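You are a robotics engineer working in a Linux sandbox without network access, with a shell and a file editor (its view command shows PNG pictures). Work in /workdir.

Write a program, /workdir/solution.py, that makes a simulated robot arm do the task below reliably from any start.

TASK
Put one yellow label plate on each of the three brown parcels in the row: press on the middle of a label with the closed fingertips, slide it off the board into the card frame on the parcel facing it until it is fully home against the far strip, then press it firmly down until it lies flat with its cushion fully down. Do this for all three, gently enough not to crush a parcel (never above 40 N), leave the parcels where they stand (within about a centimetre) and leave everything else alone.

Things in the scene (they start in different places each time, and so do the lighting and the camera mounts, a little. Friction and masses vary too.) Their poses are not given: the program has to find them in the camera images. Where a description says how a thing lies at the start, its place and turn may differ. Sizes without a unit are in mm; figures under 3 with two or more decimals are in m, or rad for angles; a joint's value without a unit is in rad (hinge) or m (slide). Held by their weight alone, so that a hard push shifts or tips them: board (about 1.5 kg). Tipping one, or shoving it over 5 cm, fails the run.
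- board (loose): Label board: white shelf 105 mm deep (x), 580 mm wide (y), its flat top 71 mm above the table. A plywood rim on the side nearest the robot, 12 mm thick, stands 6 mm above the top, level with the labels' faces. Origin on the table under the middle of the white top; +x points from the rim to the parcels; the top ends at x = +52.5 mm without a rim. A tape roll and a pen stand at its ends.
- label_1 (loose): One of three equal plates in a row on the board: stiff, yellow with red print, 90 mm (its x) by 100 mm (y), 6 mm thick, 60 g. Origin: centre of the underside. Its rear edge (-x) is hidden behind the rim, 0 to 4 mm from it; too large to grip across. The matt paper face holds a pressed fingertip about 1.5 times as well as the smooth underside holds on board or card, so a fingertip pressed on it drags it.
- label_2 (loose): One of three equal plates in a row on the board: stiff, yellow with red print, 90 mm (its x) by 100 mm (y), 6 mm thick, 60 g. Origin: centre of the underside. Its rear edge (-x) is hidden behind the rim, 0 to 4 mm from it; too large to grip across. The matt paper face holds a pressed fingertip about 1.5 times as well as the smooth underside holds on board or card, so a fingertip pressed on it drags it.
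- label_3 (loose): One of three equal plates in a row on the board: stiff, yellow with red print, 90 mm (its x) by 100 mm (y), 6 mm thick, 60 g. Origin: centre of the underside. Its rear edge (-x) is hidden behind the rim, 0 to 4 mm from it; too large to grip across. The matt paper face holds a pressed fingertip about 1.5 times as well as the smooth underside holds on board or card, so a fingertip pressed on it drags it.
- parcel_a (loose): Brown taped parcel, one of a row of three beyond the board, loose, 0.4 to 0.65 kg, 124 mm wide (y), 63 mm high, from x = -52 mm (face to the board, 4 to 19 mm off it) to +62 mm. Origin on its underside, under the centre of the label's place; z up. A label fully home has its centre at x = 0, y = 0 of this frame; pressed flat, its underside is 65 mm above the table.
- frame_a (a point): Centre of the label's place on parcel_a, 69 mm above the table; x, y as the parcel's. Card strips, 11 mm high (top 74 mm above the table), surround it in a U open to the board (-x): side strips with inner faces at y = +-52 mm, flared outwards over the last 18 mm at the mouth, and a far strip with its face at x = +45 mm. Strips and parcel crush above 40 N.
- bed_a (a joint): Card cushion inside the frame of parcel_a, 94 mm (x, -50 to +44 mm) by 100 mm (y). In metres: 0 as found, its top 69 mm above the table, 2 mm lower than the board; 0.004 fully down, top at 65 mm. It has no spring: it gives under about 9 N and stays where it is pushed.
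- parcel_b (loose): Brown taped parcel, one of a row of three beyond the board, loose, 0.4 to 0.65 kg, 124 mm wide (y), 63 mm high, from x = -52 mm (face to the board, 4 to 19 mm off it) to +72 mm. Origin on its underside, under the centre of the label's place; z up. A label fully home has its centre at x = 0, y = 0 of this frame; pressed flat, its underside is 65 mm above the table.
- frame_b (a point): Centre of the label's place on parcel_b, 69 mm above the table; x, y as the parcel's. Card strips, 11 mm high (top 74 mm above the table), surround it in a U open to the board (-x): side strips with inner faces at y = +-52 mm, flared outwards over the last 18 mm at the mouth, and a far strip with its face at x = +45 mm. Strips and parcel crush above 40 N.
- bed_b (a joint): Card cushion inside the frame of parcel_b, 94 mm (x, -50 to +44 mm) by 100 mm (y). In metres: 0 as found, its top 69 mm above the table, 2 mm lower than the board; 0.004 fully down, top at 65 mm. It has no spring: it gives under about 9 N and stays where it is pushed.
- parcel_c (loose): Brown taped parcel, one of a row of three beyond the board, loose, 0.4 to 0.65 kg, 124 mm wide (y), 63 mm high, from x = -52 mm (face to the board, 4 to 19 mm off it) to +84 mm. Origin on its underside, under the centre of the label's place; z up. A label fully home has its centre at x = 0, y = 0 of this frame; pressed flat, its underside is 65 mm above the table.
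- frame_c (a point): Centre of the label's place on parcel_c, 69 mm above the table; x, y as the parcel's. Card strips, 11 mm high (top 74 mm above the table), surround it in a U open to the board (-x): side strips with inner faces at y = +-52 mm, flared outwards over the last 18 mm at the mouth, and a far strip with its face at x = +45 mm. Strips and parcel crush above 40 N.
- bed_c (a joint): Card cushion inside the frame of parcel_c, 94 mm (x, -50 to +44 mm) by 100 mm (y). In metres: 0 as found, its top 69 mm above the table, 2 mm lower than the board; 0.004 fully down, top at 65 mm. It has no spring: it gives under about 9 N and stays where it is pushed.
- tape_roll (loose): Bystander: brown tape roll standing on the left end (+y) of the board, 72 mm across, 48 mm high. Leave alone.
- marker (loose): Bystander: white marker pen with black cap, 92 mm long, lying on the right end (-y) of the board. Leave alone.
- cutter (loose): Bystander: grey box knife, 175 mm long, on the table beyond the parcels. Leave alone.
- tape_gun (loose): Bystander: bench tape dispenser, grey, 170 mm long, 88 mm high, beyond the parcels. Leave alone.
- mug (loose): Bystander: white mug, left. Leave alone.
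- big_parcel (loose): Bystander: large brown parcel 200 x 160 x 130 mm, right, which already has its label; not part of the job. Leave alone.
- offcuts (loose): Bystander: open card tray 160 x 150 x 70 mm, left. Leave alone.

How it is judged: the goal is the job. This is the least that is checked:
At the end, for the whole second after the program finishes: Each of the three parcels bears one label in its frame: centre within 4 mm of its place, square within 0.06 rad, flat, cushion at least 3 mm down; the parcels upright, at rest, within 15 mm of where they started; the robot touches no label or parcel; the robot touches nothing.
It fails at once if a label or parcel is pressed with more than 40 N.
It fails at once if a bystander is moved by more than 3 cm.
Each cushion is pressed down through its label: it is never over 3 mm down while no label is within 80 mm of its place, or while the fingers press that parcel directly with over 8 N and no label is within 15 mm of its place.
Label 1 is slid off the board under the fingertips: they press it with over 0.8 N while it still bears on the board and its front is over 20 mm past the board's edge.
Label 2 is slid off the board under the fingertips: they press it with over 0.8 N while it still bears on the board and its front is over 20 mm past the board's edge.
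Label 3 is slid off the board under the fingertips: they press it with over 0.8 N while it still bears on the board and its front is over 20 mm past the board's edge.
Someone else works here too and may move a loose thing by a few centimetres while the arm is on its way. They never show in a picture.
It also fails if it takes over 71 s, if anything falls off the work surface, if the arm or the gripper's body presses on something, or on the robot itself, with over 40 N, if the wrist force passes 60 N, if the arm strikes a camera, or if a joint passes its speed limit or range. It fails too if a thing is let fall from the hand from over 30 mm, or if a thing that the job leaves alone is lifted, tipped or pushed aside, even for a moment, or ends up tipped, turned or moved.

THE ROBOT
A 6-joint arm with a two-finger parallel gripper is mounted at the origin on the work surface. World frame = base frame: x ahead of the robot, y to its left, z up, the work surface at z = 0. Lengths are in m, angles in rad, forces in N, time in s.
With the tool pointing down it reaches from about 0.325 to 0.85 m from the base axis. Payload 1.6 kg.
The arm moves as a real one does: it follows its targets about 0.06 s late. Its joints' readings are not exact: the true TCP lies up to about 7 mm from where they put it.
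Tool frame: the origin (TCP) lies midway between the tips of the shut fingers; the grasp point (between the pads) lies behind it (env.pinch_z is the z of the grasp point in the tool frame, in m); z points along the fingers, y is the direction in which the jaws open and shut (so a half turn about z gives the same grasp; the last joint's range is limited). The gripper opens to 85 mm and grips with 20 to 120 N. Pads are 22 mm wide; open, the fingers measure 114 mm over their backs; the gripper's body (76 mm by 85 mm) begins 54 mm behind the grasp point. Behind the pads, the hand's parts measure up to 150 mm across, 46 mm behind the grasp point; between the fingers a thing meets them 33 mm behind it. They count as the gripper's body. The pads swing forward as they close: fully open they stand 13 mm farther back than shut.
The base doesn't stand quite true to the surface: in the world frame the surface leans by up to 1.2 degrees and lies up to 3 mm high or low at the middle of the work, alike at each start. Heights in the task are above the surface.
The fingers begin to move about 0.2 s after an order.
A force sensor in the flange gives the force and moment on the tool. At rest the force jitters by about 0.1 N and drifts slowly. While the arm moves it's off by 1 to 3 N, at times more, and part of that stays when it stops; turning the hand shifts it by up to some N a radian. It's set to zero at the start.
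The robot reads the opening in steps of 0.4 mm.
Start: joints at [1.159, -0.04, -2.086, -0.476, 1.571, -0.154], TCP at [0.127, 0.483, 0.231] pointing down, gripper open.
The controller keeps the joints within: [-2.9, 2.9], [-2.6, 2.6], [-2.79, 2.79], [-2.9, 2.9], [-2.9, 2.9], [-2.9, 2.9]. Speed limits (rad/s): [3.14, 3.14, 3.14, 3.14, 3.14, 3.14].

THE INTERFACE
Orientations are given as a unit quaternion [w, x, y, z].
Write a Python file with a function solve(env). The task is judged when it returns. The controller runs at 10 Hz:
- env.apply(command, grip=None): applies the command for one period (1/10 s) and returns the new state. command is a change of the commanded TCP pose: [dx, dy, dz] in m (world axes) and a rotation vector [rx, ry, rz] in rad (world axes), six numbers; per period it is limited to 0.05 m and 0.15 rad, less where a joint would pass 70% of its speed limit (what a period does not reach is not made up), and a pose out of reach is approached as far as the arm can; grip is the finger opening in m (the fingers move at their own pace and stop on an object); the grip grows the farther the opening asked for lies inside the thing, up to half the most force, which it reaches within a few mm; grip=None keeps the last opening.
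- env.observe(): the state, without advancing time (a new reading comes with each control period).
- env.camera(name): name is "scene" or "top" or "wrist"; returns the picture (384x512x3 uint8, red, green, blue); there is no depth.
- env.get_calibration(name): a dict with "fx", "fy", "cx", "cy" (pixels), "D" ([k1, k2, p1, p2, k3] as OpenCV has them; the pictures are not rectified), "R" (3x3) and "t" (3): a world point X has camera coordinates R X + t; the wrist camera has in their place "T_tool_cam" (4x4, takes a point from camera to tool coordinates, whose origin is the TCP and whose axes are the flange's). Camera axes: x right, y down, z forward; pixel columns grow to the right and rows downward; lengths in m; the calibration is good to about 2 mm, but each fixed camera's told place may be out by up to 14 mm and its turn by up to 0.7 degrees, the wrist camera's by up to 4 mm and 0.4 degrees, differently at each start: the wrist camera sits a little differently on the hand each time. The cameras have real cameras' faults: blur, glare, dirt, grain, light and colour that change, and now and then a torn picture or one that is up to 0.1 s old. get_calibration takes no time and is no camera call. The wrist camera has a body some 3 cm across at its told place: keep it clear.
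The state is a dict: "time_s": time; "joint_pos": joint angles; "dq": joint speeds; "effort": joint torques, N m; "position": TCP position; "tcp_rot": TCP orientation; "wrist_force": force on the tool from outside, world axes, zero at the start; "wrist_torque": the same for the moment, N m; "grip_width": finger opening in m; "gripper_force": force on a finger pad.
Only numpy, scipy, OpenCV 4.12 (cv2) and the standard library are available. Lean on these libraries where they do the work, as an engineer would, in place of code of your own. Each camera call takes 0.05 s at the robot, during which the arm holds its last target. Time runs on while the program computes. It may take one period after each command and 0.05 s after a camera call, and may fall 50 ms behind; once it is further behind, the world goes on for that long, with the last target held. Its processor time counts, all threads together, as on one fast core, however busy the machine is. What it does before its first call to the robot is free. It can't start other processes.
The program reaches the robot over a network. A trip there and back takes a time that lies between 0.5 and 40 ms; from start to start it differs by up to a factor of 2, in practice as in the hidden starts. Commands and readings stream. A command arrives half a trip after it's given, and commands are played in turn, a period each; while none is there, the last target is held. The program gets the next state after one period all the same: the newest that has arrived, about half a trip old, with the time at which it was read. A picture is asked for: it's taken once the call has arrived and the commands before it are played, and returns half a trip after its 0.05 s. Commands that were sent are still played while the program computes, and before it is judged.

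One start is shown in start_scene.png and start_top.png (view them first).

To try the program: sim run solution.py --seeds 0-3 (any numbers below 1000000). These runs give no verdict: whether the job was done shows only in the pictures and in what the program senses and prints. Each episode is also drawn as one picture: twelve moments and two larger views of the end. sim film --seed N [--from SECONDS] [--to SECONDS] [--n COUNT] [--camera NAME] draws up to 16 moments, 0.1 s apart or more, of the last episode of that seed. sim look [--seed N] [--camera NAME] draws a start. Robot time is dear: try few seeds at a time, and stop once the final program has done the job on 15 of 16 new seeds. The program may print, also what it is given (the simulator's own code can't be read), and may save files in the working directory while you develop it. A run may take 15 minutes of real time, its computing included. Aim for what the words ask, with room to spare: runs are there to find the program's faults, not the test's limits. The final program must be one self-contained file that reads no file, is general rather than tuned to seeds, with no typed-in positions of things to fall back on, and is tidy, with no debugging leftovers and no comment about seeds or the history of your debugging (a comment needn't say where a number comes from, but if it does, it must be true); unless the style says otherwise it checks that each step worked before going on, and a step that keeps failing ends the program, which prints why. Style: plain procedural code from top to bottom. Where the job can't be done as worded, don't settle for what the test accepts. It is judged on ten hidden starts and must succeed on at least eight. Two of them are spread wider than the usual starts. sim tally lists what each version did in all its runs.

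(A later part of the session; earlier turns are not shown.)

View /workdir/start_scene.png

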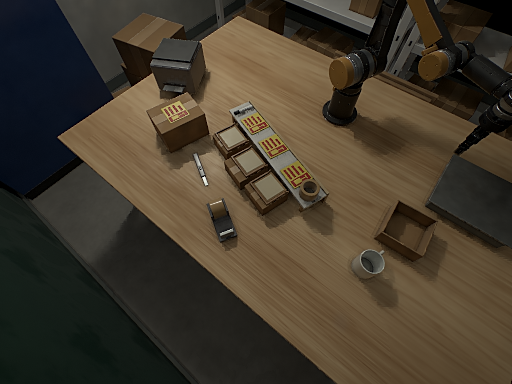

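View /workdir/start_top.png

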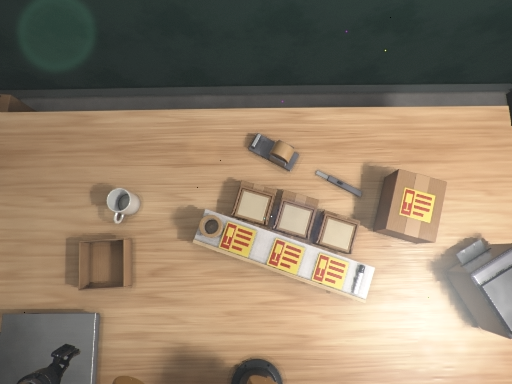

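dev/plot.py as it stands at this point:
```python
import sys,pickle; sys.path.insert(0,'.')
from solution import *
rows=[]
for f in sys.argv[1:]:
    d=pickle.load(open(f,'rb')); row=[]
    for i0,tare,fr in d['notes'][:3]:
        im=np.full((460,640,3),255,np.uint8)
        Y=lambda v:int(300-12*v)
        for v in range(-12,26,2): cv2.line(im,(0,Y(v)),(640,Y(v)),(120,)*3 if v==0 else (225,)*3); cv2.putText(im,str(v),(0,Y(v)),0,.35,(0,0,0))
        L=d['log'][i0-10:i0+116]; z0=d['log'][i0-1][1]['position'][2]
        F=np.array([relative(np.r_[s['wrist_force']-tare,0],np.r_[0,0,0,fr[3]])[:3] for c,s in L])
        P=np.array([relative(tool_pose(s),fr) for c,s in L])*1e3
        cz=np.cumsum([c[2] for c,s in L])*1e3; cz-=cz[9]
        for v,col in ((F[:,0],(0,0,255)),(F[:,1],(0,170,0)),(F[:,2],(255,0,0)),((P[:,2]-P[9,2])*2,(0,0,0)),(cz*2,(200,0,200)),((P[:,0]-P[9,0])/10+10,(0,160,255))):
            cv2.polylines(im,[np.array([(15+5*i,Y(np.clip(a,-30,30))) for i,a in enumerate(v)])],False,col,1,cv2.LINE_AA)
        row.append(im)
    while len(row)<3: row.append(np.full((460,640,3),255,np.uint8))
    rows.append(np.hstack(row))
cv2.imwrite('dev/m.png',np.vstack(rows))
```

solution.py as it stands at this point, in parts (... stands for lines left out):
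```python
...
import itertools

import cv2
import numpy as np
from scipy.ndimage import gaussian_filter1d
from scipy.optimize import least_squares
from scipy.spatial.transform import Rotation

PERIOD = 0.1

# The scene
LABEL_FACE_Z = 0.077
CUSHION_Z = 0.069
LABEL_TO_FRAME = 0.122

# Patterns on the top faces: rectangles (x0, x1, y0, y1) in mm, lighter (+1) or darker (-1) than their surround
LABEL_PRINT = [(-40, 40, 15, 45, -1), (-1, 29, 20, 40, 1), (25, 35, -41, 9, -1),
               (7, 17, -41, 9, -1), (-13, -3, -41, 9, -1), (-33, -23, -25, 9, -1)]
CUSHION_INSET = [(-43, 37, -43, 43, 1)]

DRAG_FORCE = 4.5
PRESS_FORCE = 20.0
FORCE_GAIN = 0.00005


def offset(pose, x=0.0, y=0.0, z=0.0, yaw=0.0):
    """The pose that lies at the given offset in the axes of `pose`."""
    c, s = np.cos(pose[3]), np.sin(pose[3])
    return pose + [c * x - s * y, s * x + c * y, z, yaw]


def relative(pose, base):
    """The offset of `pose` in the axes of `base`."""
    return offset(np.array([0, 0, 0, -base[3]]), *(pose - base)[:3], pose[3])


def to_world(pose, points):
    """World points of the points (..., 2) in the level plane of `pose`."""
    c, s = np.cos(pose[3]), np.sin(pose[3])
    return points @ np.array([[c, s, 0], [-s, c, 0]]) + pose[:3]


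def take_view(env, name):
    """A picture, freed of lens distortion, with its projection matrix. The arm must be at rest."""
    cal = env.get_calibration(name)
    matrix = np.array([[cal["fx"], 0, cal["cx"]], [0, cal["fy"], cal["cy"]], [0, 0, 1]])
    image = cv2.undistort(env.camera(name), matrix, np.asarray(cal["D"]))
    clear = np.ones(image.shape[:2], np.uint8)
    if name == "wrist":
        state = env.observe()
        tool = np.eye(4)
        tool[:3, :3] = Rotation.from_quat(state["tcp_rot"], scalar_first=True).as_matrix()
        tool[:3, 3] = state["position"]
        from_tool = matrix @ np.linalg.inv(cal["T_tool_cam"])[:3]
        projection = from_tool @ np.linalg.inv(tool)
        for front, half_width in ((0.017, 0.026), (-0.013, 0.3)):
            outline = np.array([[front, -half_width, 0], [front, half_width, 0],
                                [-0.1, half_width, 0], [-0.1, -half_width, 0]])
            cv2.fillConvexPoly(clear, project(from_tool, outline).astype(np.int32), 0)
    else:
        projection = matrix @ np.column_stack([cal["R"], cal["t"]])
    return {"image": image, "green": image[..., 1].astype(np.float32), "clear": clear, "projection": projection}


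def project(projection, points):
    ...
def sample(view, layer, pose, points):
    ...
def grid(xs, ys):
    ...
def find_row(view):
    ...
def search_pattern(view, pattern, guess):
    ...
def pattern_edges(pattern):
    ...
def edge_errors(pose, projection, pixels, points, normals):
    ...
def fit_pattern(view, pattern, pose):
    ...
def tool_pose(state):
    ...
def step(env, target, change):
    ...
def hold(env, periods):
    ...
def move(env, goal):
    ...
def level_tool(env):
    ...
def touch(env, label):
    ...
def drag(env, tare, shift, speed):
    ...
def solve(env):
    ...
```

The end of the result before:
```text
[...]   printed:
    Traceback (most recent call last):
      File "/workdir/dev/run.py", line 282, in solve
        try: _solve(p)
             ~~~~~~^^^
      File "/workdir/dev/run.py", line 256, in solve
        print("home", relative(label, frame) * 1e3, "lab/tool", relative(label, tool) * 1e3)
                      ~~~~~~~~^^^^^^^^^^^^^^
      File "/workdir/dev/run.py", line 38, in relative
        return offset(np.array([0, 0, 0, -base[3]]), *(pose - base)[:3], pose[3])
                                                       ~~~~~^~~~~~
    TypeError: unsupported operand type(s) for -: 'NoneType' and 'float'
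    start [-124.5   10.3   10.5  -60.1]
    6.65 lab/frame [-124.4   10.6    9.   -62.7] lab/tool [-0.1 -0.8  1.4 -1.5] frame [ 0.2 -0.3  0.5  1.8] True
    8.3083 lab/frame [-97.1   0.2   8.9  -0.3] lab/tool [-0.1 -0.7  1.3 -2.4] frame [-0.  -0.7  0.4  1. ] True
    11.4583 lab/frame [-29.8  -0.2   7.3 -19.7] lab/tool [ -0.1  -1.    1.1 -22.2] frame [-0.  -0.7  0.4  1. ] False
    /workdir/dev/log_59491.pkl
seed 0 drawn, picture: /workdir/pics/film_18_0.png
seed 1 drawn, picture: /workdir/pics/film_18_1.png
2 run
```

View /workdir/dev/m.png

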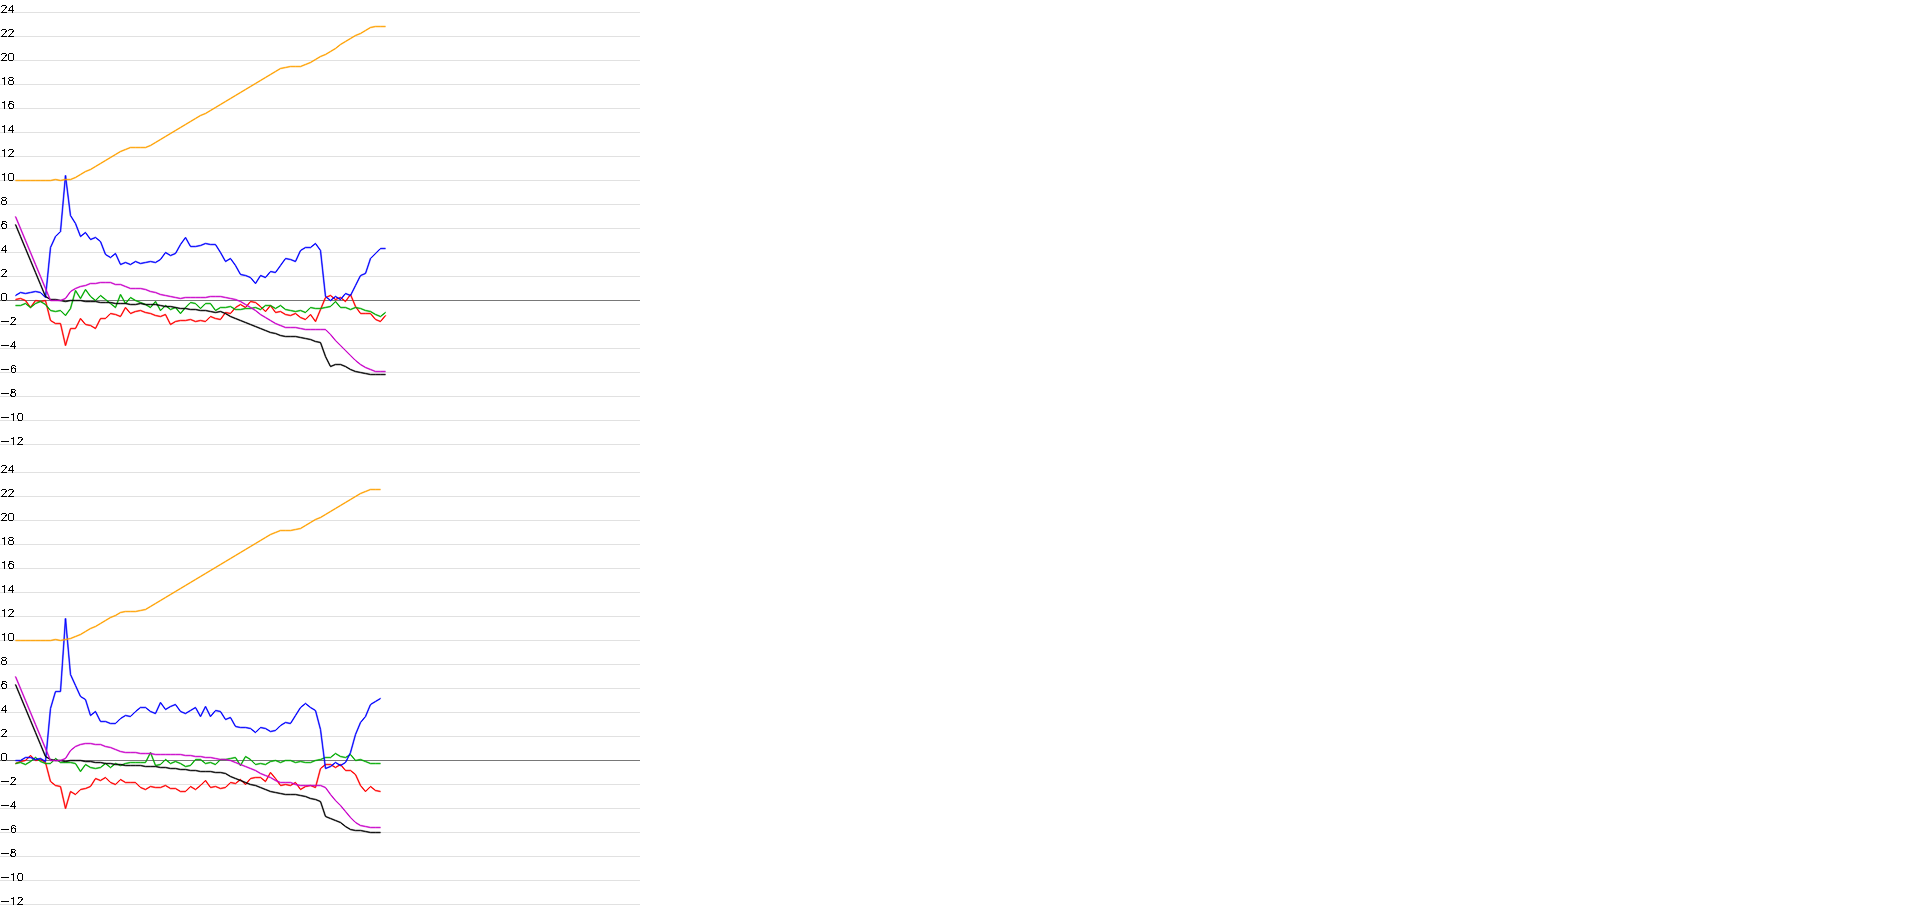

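```bash
cd /workdir; python3 - <<'E'
s=open('dev/vision.py').read()
a=s.index("PERIOD = 0.1"); b=s.index("def offset")
s=s[:a]+'''PERIOD = 0.1

# The scene
LABEL_FACE_Z = 0.077
LABEL_HALF_SIZE = np.array([0.045, 0.050])
LABEL_TO_FRAME = (0.122, 0.0, -0.008)  # roughly, from a label's face on the board to its place on the cushion
STRIP_HEIGHT = 0.005  # above the cushion as found
PRESSED_HEIGHT = 0.002  # of a pressed label's face above the cushion as found

# Patterns on the top faces: rectangles (x0, x1, y0, y1) in mm, lighter (+1) or darker (-1) than their surround
LABEL_PRINT = [(-40, 40, 15, 45, -1), (-1, 29, 20, 40, 1), (25, 35, -41, 9, -1),
               (7, 17, -41, 9, -1), (-13, -3, -41, 9, -1), (-33, -23, -25, 9, -1)]
CUSHION_INSET = [(-43, 37, -43, 43, 1)]

# Tool offsets from a frame at which the wrist camera sees both frame and label; one per attempt
VIEWPOINTS = [(-0.085, 0.0, 0.18), (-0.11, 0.04, 0.23), (-0.07, -0.05, 0.23), (-0.09, 0.0, 0.19)]

# The slide: (distance of the label's centre from home at the end of the leg, speed)
LEGS = [(-0.097, 0.020), (-0.036, 0.025), (-0.003, 0.015)]
SEATING_SPEED = 0.008
SEATING_OVERTRAVEL = 0.002  # the fingertips slip on the label once it meets the far strip
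HOME_TOLERANCE = np.array([0.002, 0.003, np.inf, 0.045])

TOUCH_FORCE = 1.5
DRAG_FORCE = 5.0
JAM_FORCE = 10.0
PRESS_FORCE = 19.0
FORCE_GAIN = 0.00006  # m per period for each N of error


# ---- Geometry

'''+s[b:]
s=s.replace("def take_view","# ---- Vision\n\ndef take_view")
s=s.replace('''    return {"image": image, "green": image[..., 1].astype(np.float32), "clear": clear, "projection": projection}''',
'''    green = image[..., 1].astype(np.float32)
    green[clear == 0] = green[clear == 1].mean()
    return {"image": image, "green": green, "clear": clear, "projection": projection}''')
s=s.replace('''"""A picture, freed of lens distortion, with its projection matrix. The arm must be at rest."""''','''"""A picture freed of lens distortion, its projection matrix and a mask of what the fingers leave clear."""''')
s+='''

def find_pattern(view, pattern, guess):
    return fit_pattern(view, pattern, search_pattern(view, pattern, guess))


def without_label(view, label):
    """The view with the part that the label hides masked out."""
    corners = (LABEL_HALF_SIZE + 0.003) * np.array([[1, 1], [1, -1], [-1, -1], [-1, 1]])
    outline = project(view["projection"], to_world(label, corners)).astype(np.int32)
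    return {**view, "clear": cv2.fillConvexPoly(view["clear"].copy(), outline, 0)}


def strip_picture(view, frame, margin):
    """Plan view of a frame's strips, 0.5 mm to the pixel, with `margin` pixels around it."""
    points = grid(np.arange(-104 - margin, 111 + margin), np.arange(-126 - margin, 127 + margin)) / 2000
    plan = np.log(sample(view, "green", offset(frame, z=STRIP_HEIGHT), points) + 60)
    return plan - cv2.GaussianBlur(plan, (0, 0), 4), points


def track_strips(view, first_view, first_frame):
    """Where a frame stands now, from its strips, which stay in sight when a label covers the cushion."""
    margin = 30
    template, points = strip_picture(first_view, first_frame, 0)
    mask = ((points[..., 0] > 0.049) | (np.abs(points[..., 1]) > 0.055)).astype(np.uint8)
    scores = cv2.matchTemplate(strip_picture(view, first_frame, margin)[0], template, cv2.TM_CCOEFF_NORMED, mask=mask)
    _, score, _, (column, row) = cv2.minMaxLoc(np.nan_to_num(scores, posinf=0, neginf=0))
    print("   strips", round(score, 2), (row - margin) / 2, (column - margin) / 2)  # DBG
    return offset(first_frame, (row - margin) / 2000, (column - margin) / 2000) if score > 0.5 else None


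# ---- Motion

def tool_pose(env):
    state = env.observe()
    heading = Rotation.from_quat(state["tcp_rot"], scalar_first=True).apply([1, 0, 0])
    return np.array([*state["position"], np.arctan2(heading[1], heading[0])])


def step(env, change):
    """Change the tool's pose over one period, with the fingers shut, and return the wrist force."""
    return env.apply([*change[:3], 0, 0, change[3]], grip=0.0)["wrist_force"]


def hold(env, periods):
    """Stand still and return the mean wrist force."""
    return np.mean([step(env, np.zeros(4)) for _ in range(periods)], axis=0)


def move(env, goal):
    """Go smoothly to `goal` in a straight line through free space."""
    shift = goal - tool_pose(env)
    distance = max(np.linalg.norm(shift[:3]), 0.3 * abs(shift[3]))
    periods = int(np.ceil(2.5 * np.sqrt(distance) / PERIOD)) + 1
    for share in np.diff(-0.5 * np.cos(np.linspace(0, np.pi, periods + 1))):
        step(env, share * shift)
    hold(env, 2)


def level_tool(env):
    """Point the fingers straight down."""
    wanted = Rotation.from_euler("xz", [np.pi, tool_pose(env)[3]])
    error = wanted * Rotation.from_quat(env.observe()["tcp_rot"], scalar_first=True).inv()
    env.apply([0, 0, 0, *error.as_rotvec()])
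    hold(env, 2)


def lift(env):
    move(env, offset(tool_pose(env), z=0.015))


def drag(env, tare, shift, speed):
    """Drag the label by `shift` under a steady downward force, pausing whenever it sinks from under the tips."""
    pace = PERIOD * speed / max(np.linalg.norm(shift[:2]), 0.15 * abs(shift[3]), 0.001)
    force = env.observe()["wrist_force"] - tare
    remaining, throttle = 1.0, 0.0
    for _ in range(int(2 / pace) + 25):
        throttle = np.clip(min(throttle + 0.3, (force[2] - 2.0) / 1.5), 0, 1)
        share = min(throttle * pace, remaining)
        remaining -= share
        change = share * shift
        change[2] = FORCE_GAIN * (force[2] - DRAG_FORCE)
        force = step(env, change) - tare
        if np.linalg.norm(force[:2]) > JAM_FORCE or force[2] > PRESS_FORCE:
            raise RuntimeError("the label jammed")
        if remaining <= 0:
            hold(env, 2)
            return
    raise RuntimeError("the fingertips lost the label")


# ---- The steps of the job; each raises RuntimeError if it did not work

def survey(view, label_guess, frame_guess, known_frame):
    """Poses of a label and of the frame facing it. `known_frame` serves once the label hides the cushion."""
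    label = find_pattern(view, LABEL_PRINT, label_guess)
    if label is None:
        raise RuntimeError("the label was not seen")
    return label


def look_closely(env, label, frame):
    """Measure the label under the fingers and its frame again. The frame is None if it is hidden or has gone."""
    for _ in range(3):
        view = take_view(env, "wrist")
        seen = fit_pattern(view, LABEL_PRINT, label)
        if seen is None:
            seen = find_pattern(view, LABEL_PRINT, label)
        if seen is None:
            continue
        seen_frame = fit_pattern(without_label(view, seen), CUSHION_INSET, frame)
        print("  ", round(env.observe()["time_s"], 1), "lab/frame", relative(seen, frame) * 1e3, "lab/tool", relative(seen, tool_pose(env)) * 1e3, None if seen_frame is None else relative(seen_frame, frame) * 1e3)  # DBG
        label[:] = seen
        if seen_frame is not None:
            frame[:] = seen_frame
        if seen_frame is not None or relative(label, frame)[0] > -LABEL_HALF_SIZE[0]:
            return
    raise RuntimeError("the label or its frame is not where it was expected")


def touch_label(env, label, frame):
    """Set the fingertips on the middle of the label. Returns the wrist force just before contact."""
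    move(env, offset(label, z=0.007))
    tare = hold(env, 3)
    look_closely(env, label, frame)
    if np.linalg.norm((label - tool_pose(env))[:2]) > 0.004:
        move(env, offset(label, z=0.007))
        tare = hold(env, 3)
    for _ in range(40):
        if (step(env, [0, 0, -0.0005, 0]) - tare)[2] > TOUCH_FORCE and (hold(env, 1) - tare)[2] > TOUCH_FORCE:
            return tare
    raise RuntimeError("the fingertips did not meet the label")


def slide_label(env, tare, label, frame, x, speed):
    """Slide the label onto the frame's centre line at `x` from home, and measure where it went."""
    shift = offset(frame, x=x) - label
    shift[2] = 0
    drag(env, tare, shift, speed)
    label += shift
    look_closely(env, label, frame)


def is_home(label, frame):
    return np.all(np.abs(relative(label, frame)) < HOME_TOLERANCE)


def slide_home(env, tare, label, frame):
    """Line the label up with the frame's mouth, slide it in and seat it against the far strip."""
    for x, speed in LEGS:
        if relative(label, frame)[0] < x + 0.005:
            slide_label(env, tare, label, frame, x, speed)
    for _ in range(3):
        slide_label(env, tare, label, frame, SEATING_OVERTRAVEL, SEATING_SPEED)
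        if is_home(label, frame):
            return
    raise RuntimeError("the label does not go home")


def press_label(env, tare, label, frame):
    """Press until the cushion bottoms out and bears the full force for half a second."""
    start = tool_pose(env)
    force = env.observe()["wrist_force"] - tare
    firm_periods = 0
    for _ in range(50):
        change = FORCE_GAIN * (force - [0, 0, PRESS_FORCE]) * [0.2, 0.2, 1]
        force = step(env, [*np.clip(change, -0.0007, 0.0007), 0]) - tare
        firm_periods = firm_periods + 1 if force[2] > 0.85 * PRESS_FORCE else 0
        if firm_periods == 5:
            break
    else:
        raise RuntimeError("the cushion did not bottom out")
    label[2] += (tool_pose(env) - start)[2]
    print("   pressed", relative(tool_pose(env), start) * 1e3, round((label - frame)[2] * 1e3, 1))  # DBG
    if (label - frame)[2] > PRESSED_HEIGHT + 0.0025:
        raise RuntimeError("the label does not lie flat")


def solve(env):
    np.set_printoptions(suppress=True, precision=1)  # DBG
    row = find_row(take_view(env, "top"))
    for guess in row:
        station = offset(offset(guess, *LABEL_TO_FRAME), *VIEWPOINTS[0])
        move(env, station)
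        level_tool(env)
        view = take_view(env, "wrist")
        label = find_pattern(view, LABEL_PRINT, guess)
        frame = find_pattern(view, CUSHION_INSET, offset(label, *LABEL_TO_FRAME))
        f0 = frame.copy()
        print("start", relative(label, guess) * 1e3, relative(label, frame) * 1e3)
        tare = touch_label(env, label, frame)
        env.note(tare, f0)
        slide_home(env, tare, label, frame)
        press_label(env, tare, label, frame)
        lift(env)
        move(env, station)
        v = take_view(env, "wrist")
        label = find_pattern(v, LABEL_PRINT, label)
        track_strips(v, view, f0)
        print("end", relative(label, f0) * 1e3)
'''
open('solution.py','w').write(s)
E
rm dev/log_*; cat solution.py dev/tail.py > dev/run.py; sim run dev/run.py --seeds 0-2; python3 dev/plot.py dev/log_*.pkl
```

View /workdir/dev/m.png

```text
seed 0: stopped at 18.06 s: the program stopped with an error, or used up its computing time (18.06 s, 0.1 s of it while the program computed)
  peaks (forces smoothed over 0.04 s; joint_speed as a share of its limit): {'wrist_N': 11.4, 'joint_speed': 0.32}
  printed:
    Traceback (most recent call last):
      File "/workdir/dev/run.py", line 402, in solve
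        try: _solve(p)
             ~~~~~~^^^
      File "/workdir/dev/run.py", line 380, in solve
        slide_home(env, tare, label, frame)
        ~~~~~~~~~~^^^^^^^^^^^^^^^^^^^^^^^^^
      File "/workdir/dev/run.py", line 344, in slide_home
        raise RuntimeError("the label does not go home")
    RuntimeError: the label does not go home
    start [-8.7 -6.2  8.4 -3.9] [-122.5   -5.8    7.4  -28.8]
       4.5 lab/frame [-121.9   -6.7    9.   -28.6] lab/tool [ 0.6 -1.1 -5.3 -0.4] [ 0.1 -0.9  0.3 -0.6]
       7.9 lab/frame [-96.9   0.    8.4   1.8] lab/tool [ 0.7 -1.1  1.7  1.3] [ 0.  -0.2 -0.1  0.6]
       10.9 lab/frame [-36.    0.1   6.9   4. ] lab/tool [ 0.7 -1.1  1.2  5.1] [-0.4  2.9  9.4 -2. ]
       14.0 lab/frame [-8.8 -1.5 -3.8 -0.3] lab/tool [-5.4 -2.4  1.5  5.6] None
       15.8 lab/frame [-3.9 -1.5 -4.1 -1.5] lab/tool [-11.1  -4.    1.4   4.4] None
       16.9 lab/frame [-3.5 -1.6 -4.2 -2.6] lab/tool [-16.6  -5.6   1.4   1.8] None
       18.1 lab/frame [-2.8 -1.6 -4.2 -1.2] lab/tool [-21.5  -7.2   1.5   1. ] None
    /workdir/dev/log_89292.pkl
seed 1: ran (57.24 s, 0.22 s of it while the program computed)
  peaks (forces smoothed over 0.04 s; joint_speed as a share of its limit): {'wrist_N': 20.53, 'joint_speed': 0.24}
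  printed:
    start [  8.1 -15.7   7.5   3.7] [-124.7   10.4    9.5  -57.3]
       4.2 lab/frame [-124.6   10.     9.4  -60.7] lab/tool [ 0.3 -0.9 -7.1 -4. ] [ 0.2 -0.3  0.4  1.5]
       8.1 lab/frame [-97.    0.    8.7  -1.1] lab/tool [ 0.2 -0.7  1.3 -5.1] [-0.2 -0.4 -0.1 -1.2]
       11.2 lab/frame [-35.9  -0.1   7.4 -12.2] lab/tool [  0.2  -0.8   1.  -17.3] [-0.3 -0.5 -0.5  0.4]
       14.5 lab/frame [-4.4  1.8  6.4 -2.2] lab/tool [ -1.    0.2   1.2 -21.3] None
       15.8 lab/frame [ 0.3  1.3  6.4 -0.9] lab/tool [ -2.4   0.9   1.3 -21.8] None
       pressed [ 1.1  0.1 -4.2 -0.2] 2.3
       strips 0.79 -3.0 0.0
    end [-0.9  0.9  1.5  0.7]
    start [  8.6 -15.5   8.1   4.2] [-123.   -10.1    7.6   27.3]
       23.2 lab/frame [-122.7  -10.5    8.4   24.7] lab/tool [ 0.4 -0.8 -6.2 -3.1] [ 0.2 -0.5 -0.5  1.1]
       26.7 lab/frame [-97.2  -1.1   8.4   0.2] lab/tool [ 0.3 -0.8  1.4 -2.3] [ 0.1 -0.1  0.  -1.5]
       29.7 lab/frame [-35.7   1.1   7.    0. ] lab/tool [ 0.4 -0.9  1.1 -2.9] [ 0.  -0.4 -0.3  0.8]
       32.9 lab/frame [-3.8  1.7  6.   2. ] lab/tool [-0.5  0.1  1.4 -2.6] None
       34.1 lab/frame [0.  1.6 5.8 0.8] lab/tool [-2.1  0.   1.3 -4.1] None
       pressed [ 1.2  0.1 -4.2  0.1] 1.7
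       strips 0.91 -0.5 -0.5
    end [-0.8  1.3  0.3  1.4]
    start [  7.4 -12.2  10.   -2.1] [-118.5   -3.7    8.5   23.8]
       41.2 lab/frame [-118.3   -4.1    8.6   23.4] lab/tool [ 0.1 -0.8 -6.5 -1.1] [ 0.2 -0.3  0.   1.3]
       44.6 lab/frame [-97.1  -0.1   8.3   1.4] lab/tool [ 0.1 -0.8  1.3  0.4] [ 0.1 -0.  -0.1 -1.2]
       47.6 lab/frame [-35.7   0.1   7.2   0. ] lab/tool [ 0.3 -0.8  1.2  0.4] [-0.1 -0.3 -0.4  1.2]
       51.0 lab/frame [-3.2 -0.1  6.   3.9] lab/tool [-0.2 -0.9  1.4  4.3] None
       52.0 lab/frame [ 0.1 -0.   6.   0.6] lab/tool [-1.9 -0.9  1.4  5. ] None
       pressed [ 1.2 -0.1 -4.2  0.1] 1.8
       strips 0.93 -0.5 -0.5
    end [-1.  -0.   1.   2.3]
    /workdir/dev/log_59491.pkl
seed 2: stopped at 18.07 s: the program stopped with an error, or used up its computing time (18.07 s, 0.16 s of it while the program computed)
  peaks (forces smoothed over 0.04 s; joint_speed as a share of its limit): {'wrist_N': 11.65, 'joint_speed': 0.32}
  printed:
    Traceback (most recent call last):
      File "/workdir/dev/run.py", line 402, in solve
        try: _solve(p)
             ~~~~~~^^^
      File "/workdir/dev/run.py", line 380, in solve
        slide_home(env, tare, label, frame)
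        ~~~~~~~~~~^^^^^^^^^^^^^^^^^^^^^^^^^
      File "/workdir/dev/run.py", line 339, in slide_home
        slide_label(env, tare, label, frame, x, speed)
        ~~~~~~~~~~~^^^^^^^^^^^^^^^^^^^^^^^^^^^^^^^^^^^
      File "/workdir/dev/run.py", line 328, in slide_label
        look_closely(env, label, frame)
        ~~~~~~~~~~~~^^^^^^^^^^^^^^^^^^^
      File "/workdir/dev/run.py", line 305, in look_closely
        raise RuntimeError("the label or its frame is not where it was expected")
    RuntimeError: the label or its frame is not where it was expected
    start [-12.1  -1.3   8.1  -5.2] [-120.    -6.2    7.9   38.1]
       4.3 lab/frame [-120.2   -5.9    8.2   38.6] lab/tool [-0.1 -0.  -6.6 -0.5] [-0.2  0.3 -0.2  0.1]
       7.6 lab/frame [-97.6   0.    8.1  14.7] lab/tool [-0.2  0.1  0.2 14.3] [-0.1  0.1 -0.1 -0.9]
       10.8 lab/frame [-61.3  -1.8   6.6 224.8] lab/tool [-26.   -2.3  -0.2 239. ] [  2.    2.2  -0.4 -69.3]
    /workdir/dev/log_32633.pkl
seed 0 drawn, picture: /workdir/pics/film_21_0.png
seed 1 drawn, picture: /workdir/pics/film_21_1.png
seed 2 drawn, picture: /workdir/pics/film_21_2.png
3 run
Traceback (most recent call last):
  File "/workdir/dev/plot.py", line 12, in <module>
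    P=np.array([relative(tool_pose(s),fr) for c,s in L])*1e3
                         ~~~~~~~~~^^^
  File "/workdir/solution.py", line 222, in tool_pose
    state = env.observe()
            ^^^^^^^^^^^
AttributeError: 'dict' object has no attribute 'observe'
```

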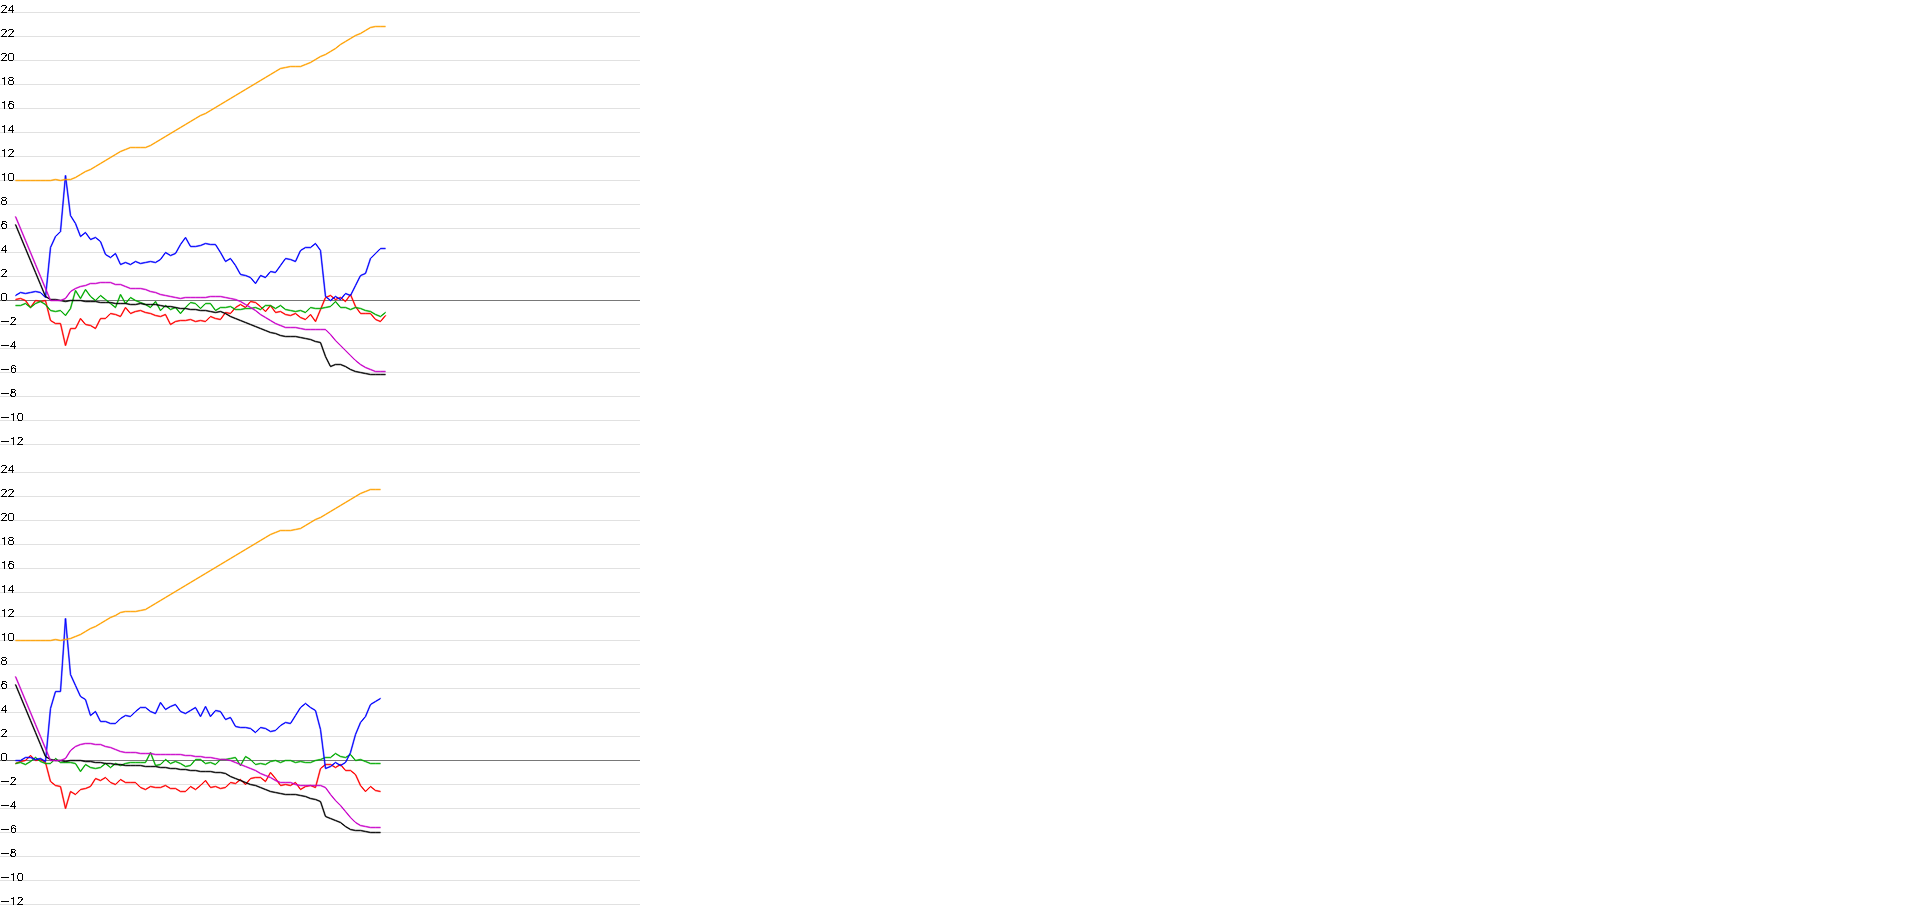

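```bash
cd /workdir; sed -i "s/relative(tool_pose(s),fr)/relative(np.r_[s['position'],0],fr)/" dev/plot.py; python3 dev/plot.py dev/log_89292.pkl dev/log_59491.pkl dev/log_32633.pkl
cat > dev/shots.py <<'E'
import sys,pickle,cv2,numpy as np
L=[]
for a in sys.argv[1:]:
    f,ks=a.split(':'); d=pickle.load(open('dev/log_%s.pkl'%f,'rb'))
    for k in ks.split(','):
        n,im,s,c=d['shots'][int(k)]; im=im.copy(); cv2.putText(im,'%s %s t=%.1f'%(f,k,s['time_s']),(5,378),0,.5,(0,255,255)); L.append(im)
while len(L)%3: L.append(L[0]*0)
cv2.imwrite('dev/n.png',np.vstack([np.hstack(L[i:i+3]) for i in range(0,len(L),3)])[...,::-1])
E
python3 dev/shots.py 89292:3,4,-1 32633:3,4,-1 59491:1,6,7
```

View /workdir/dev/m.png

View /workdir/dev/n.png

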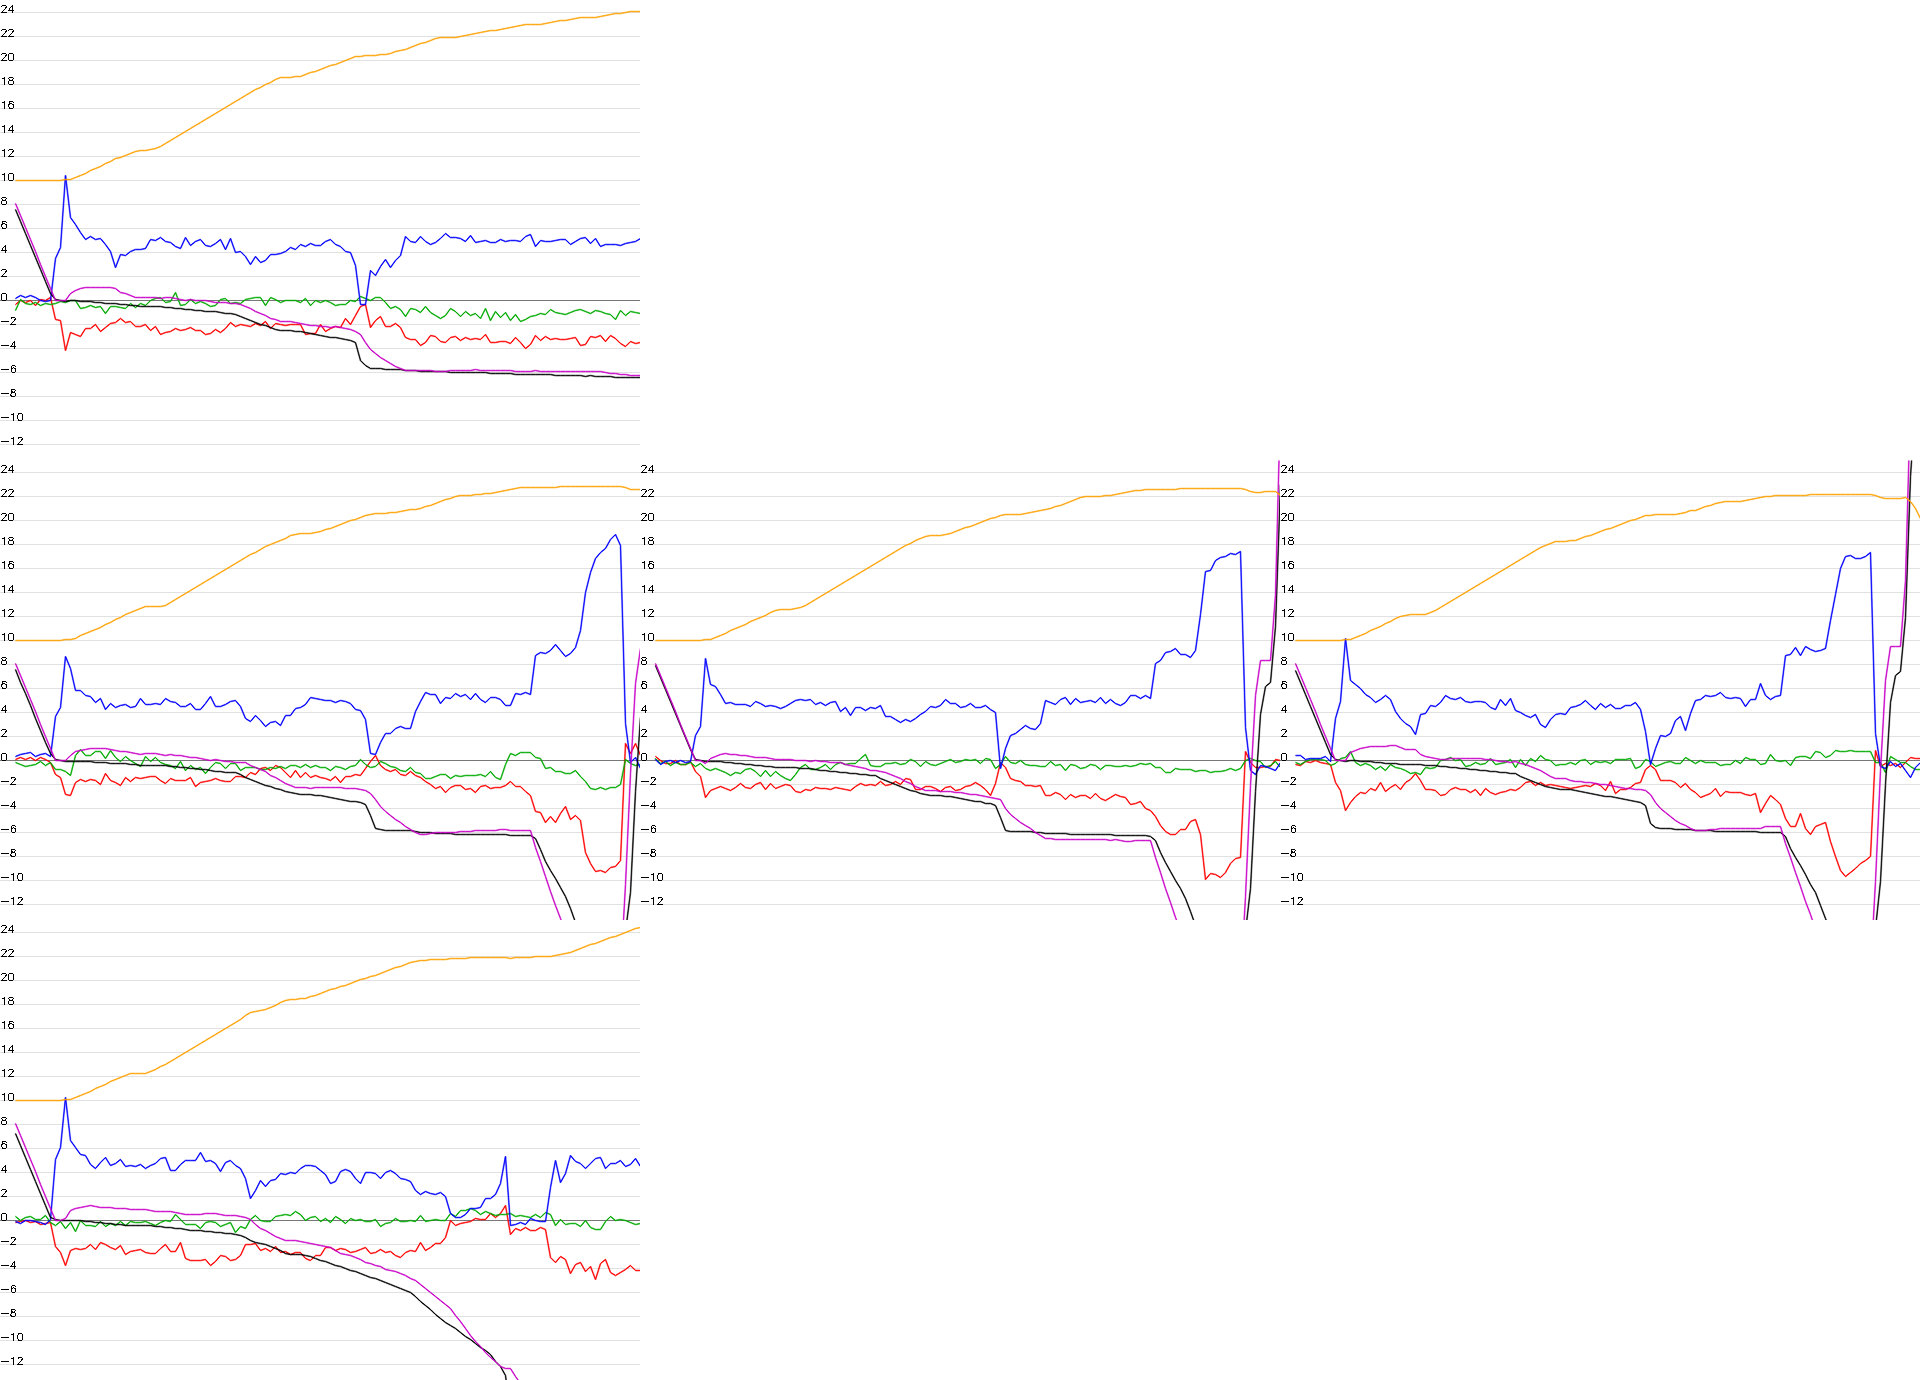

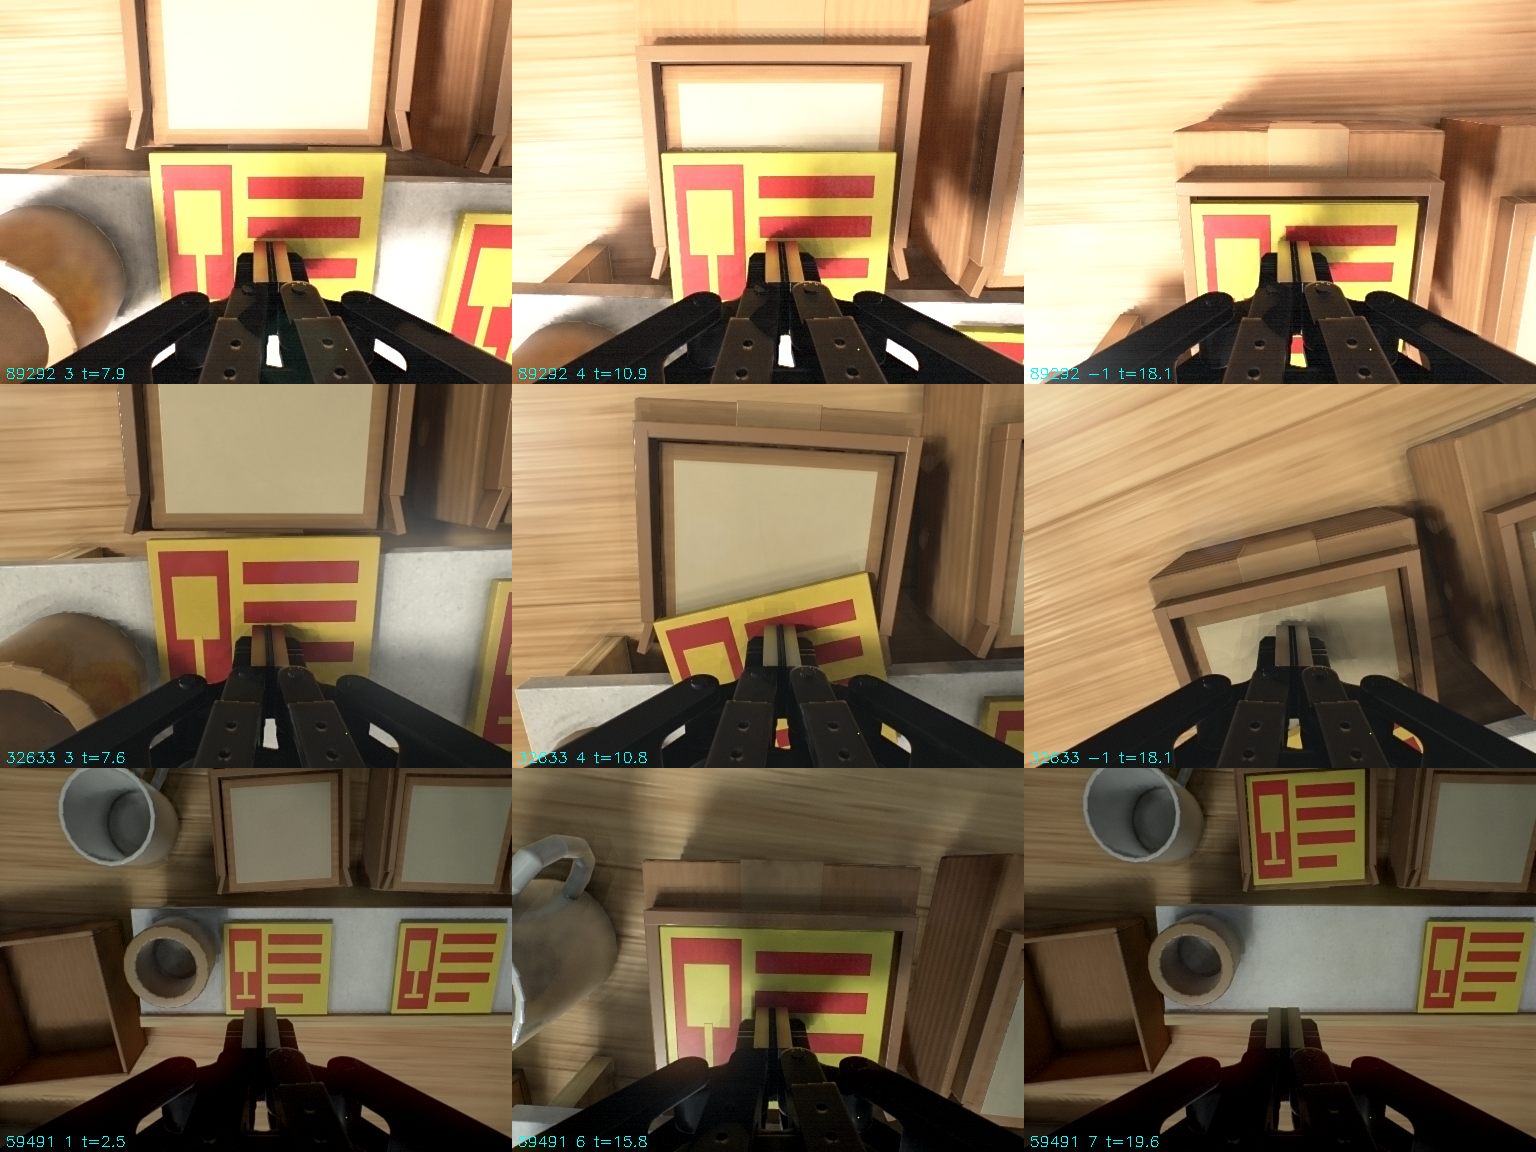

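```bash
cd /workdir; cat > dev/lib.py <<'E'
import sys,pickle,glob,time; sys.path.insert(0,'.')
from solution import *
np.set_printoptions(suppress=True,precision=1,linewidth=200)
class E:
    def __init__(s,c,im,st): s.c,s.im,s.st=c,im,st
    def get_calibration(s,n): return s.c
    def camera(s,n): return s.im
    def observe(s): return s.st
E
cat > dev/t2.py <<'E'
from lib import *
for f in ('89292','59491','32633'):
    d=pickle.load(open('dev/log_%s.pkl'%f,'rb'))
    for i0,tare,fr in d['notes']:
        L=[s for c,s in d['log']]
        F0=np.mean([s['wrist_force'] for s in L[i0-12:i0-3]],0);T0=np.mean([s['wrist_torque'] for s in L[i0-12:i0-3]],0)
        print(f,'noise',np.std([s['wrist_force'] for s in L[i0-12:i0-3]],0).round(2),np.std([s['wrist_torque'] for s in L[i0-12:i0-3]],0)*1e3)
        for a in range(0,110,10):
            S=L[i0+a:i0+a+10]; R=Rotation.from_quat(S[5]['tcp_rot'],scalar_first=True).inv()
            F=R.apply(np.mean([s['wrist_force'] for s in S],0)-F0);T=R.apply(np.mean([s['wrist_torque'] for s in S],0)-T0)*1e3
            print('  ',a,F,T)
for f in sorted(glob.glob('dev/p3*.pkl')):
    d=pickle.load(open(f,'rb'))
    tag,im,st=d['shots'][1]; v=take_view(E(d['cal'],im,st),'wrist'); P=[]
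    for k in range(3):
        g=np.r_[d['L'][k],.085,d['yaw']]
        for p,dz in((find_pattern(v,LABEL_PRINT,g),0),(find_pattern(v,CUSHION_INSET,offset(g,*LABEL_TO_FRAME)),.008)):
            if p is not None: P.append(p[:3]+[0,0,dz])
    P=np.array(P); A=np.c_[P[:,:2]-[.5,0],np.ones(len(P))]; c=np.linalg.lstsq(A,P[:,2])[0]; print(f,c*1e3,(A@c-P[:,2])*1e3)
E
python3 dev/t2.py
```

```text
89292 noise [0.2 0.2 0.2] [8.4 8.1 7.6]
   0 [-2.4  0.2 -5.7] [ -88.1 -464.3    3.3]
   10 [-1.9 -0.  -4.1] [ -75.3 -361.2    6.1]
   20 [-2.3 -0.1 -4.6] [  -4.3 -408.8   -2.1]
   30 [-2.  -0.3 -3.9] [   4.4 -358.4    3.6]
   40 [-2.  -0.2 -4. ] [   7.4 -374.7   -1. ]
   50 [-1.7 -0.2 -3.8] [ -23.3 -353.9   -3.6]
   60 [-1.8  0.1 -2.9] [ -85.3 -341.9    3.7]
   70 [-3.1  0.8 -5. ] [-213.  -574.5    5.1]
   80 [-3.1  0.9 -4.8] [-240.4 -575.2    7.1]
   90 [-3.1  1.  -4.9] [-226.5 -592.8    5. ]
   100 [-3.   0.7 -4.7] [-198.6 -575.2    6.6]
59491 noise [0.1 0.1 0.2] [7.2 6.  6. ]
   0 [-2.1 -0.5 -5.2] [  63.9 -418.3   14.5]
   10 [-1.7 -0.3 -4.1] [ 105.9 -339.4    8.4]
   20 [-1.9  0.2 -4.2] [  -1.4 -374.3   10. ]
   30 [-1.5  0.2 -3.7] [   4.8 -315.3    7.9]
   40 [-1.1  0.2 -3.3] [   3.9 -288.6    7.7]
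   50 [-1.6  0.2 -4.3] [  28.2 -357.9   15.2]
   60 [-0.8  0.2 -1.6] [ -16.1 -156.4    3.5]
   70 [-2.2  0.9 -4.6] [-142.5 -479.8    0.6]
   80 [-2.4  0.6 -4.5] [ -65.7 -484.1    8.8]
   90 [-4.  -0.4 -7.1] [ 121.9 -810.4   15.8]
   100 [ -7.3   1.3 -13.3] [ -203.6 -1500.2    16.7]
59491 noise [0.2 0.1 0.1] [ 8.8  9.9 10.6]
   0 [-2.3  0.6 -5.6] [-106.7 -432.4    2.7]
   10 [-2.1  0.9 -4.8] [-145.7 -381.5   14.3]
   20 [-2.3  0.2 -4.7] [ -35.5 -390.4   13.6]
   30 [-1.9 -0.  -4.1] [  10.4 -337.    11.1]
   40 [-2.1 -0.  -4.2] [  -1.8 -362.7    9. ]
   50 [-2.  -0.1 -4. ] [  14.4 -351.7    5.8]
   60 [-1.9  0.  -3. ] [ -10.3 -293.4   12.1]
   70 [-2.9  0.3 -5.1] [ -51.2 -480.7   16.8]
   80 [-3.4  0.2 -5.1] [ -28.9 -558.8   17.1]
   90 [-5.5  0.5 -9.2] [  -77.2 -1031.3    22.2]
   100 [ -7.    0.4 -13.7] [ -110.  -1365.2    14.6]
59491 noise [0.1 0.1 0.1] [ 8.6 11.7 11.2]
   0 [-2.6  0.2 -5.8] [ -27.1 -461.1    1.7]
   10 [-1.9  0.7 -3.5] [ -98.3 -301.5    9.7]
   20 [-2.3  0.1 -4.7] [  -6.  -392.     4.3]
   30 [-2.1  0.  -3.9] [  -0.7 -333.2    4.8]
   40 [-2.   0.1 -3.8] [  -2.  -327.4    9. ]
   50 [-2.   0.1 -4.2] [  -2.2 -371.6    8.8]
   60 [-1.4  0.1 -2. ] [   1.5 -212.     1.4]
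   70 [-2.5  0.2 -5. ] [  -3.9 -444.5   10.4]
   80 [-3.5 -0.  -5.7] [ -19.6 -633.4   13.1]
   90 [ -5.9  -0.5 -10.3] [   71.1 -1159.4    10.8]
   100 [ -5.1  -0.4 -10.1] [  57.3 -984.8   13.2]
32633 noise [0.2 0.1 0.1] [10.7  7.7  9. ]
   0 [-2.3  0.6 -5.9] [-114.6 -444.6    4.3]
   10 [-2.4  0.5 -4.9] [ -87.3 -384.8    5.6]
   20 [-2.8  0.4 -5. ] [ -58.  -499.8    8.7]
   30 [-2.6  0.5 -4. ] [ -76.  -461.8   16.9]
   40 [-2.6 -0.  -4. ] [  29.5 -452.3   14.4]
   50 [-2.4  0.3 -3.9] [ -69.3 -421.8   12.9]
   60 [-2.5  0.7 -3.9] [-102.5 -406.1    8.5]
   70 [-1.4  0.3 -1.9] [ -25.9 -173.4   15. ]
   80 [ 0.2 -0.4 -1.9] [ 48.2 125.    5.3]
   90 [-1.4  0.2 -1.2] [ -47.8 -132.2   15.2]
   100 [-3.6  1.4 -4.9] [-247.7 -576.3   13.6]
dev/p3_420_88.pkl [  3.2 -15.9  83.2] [-0.3 -0.3  0.6  0.6 -0.3 -0.3]
dev/p3_436_112.pkl [ -7.5 -22.3  86. ] [-0.5  0.1  0.9 -0.2 -0.4  0.1]
dev/p3_452_220.pkl [  0.2 -14.   88.3] [ 0.1  0.1 -0.4 -0.1  0.3 -0.1]
dev/p3_456_148.pkl [ -4.  -14.7  89.5] [-0.5  0.3  0.7 -0.2 -0.2 -0.1]
dev/p3_484_216.pkl [ -4.  -10.8  87.1] [-0.5  0.2  0.8 -0.2 -0.4  0.1]
dev/p3_496_100.pkl [ -8.5 -19.5  83.9] [-1.6  1.   1.5 -0.4  0.1 -0.6]
```

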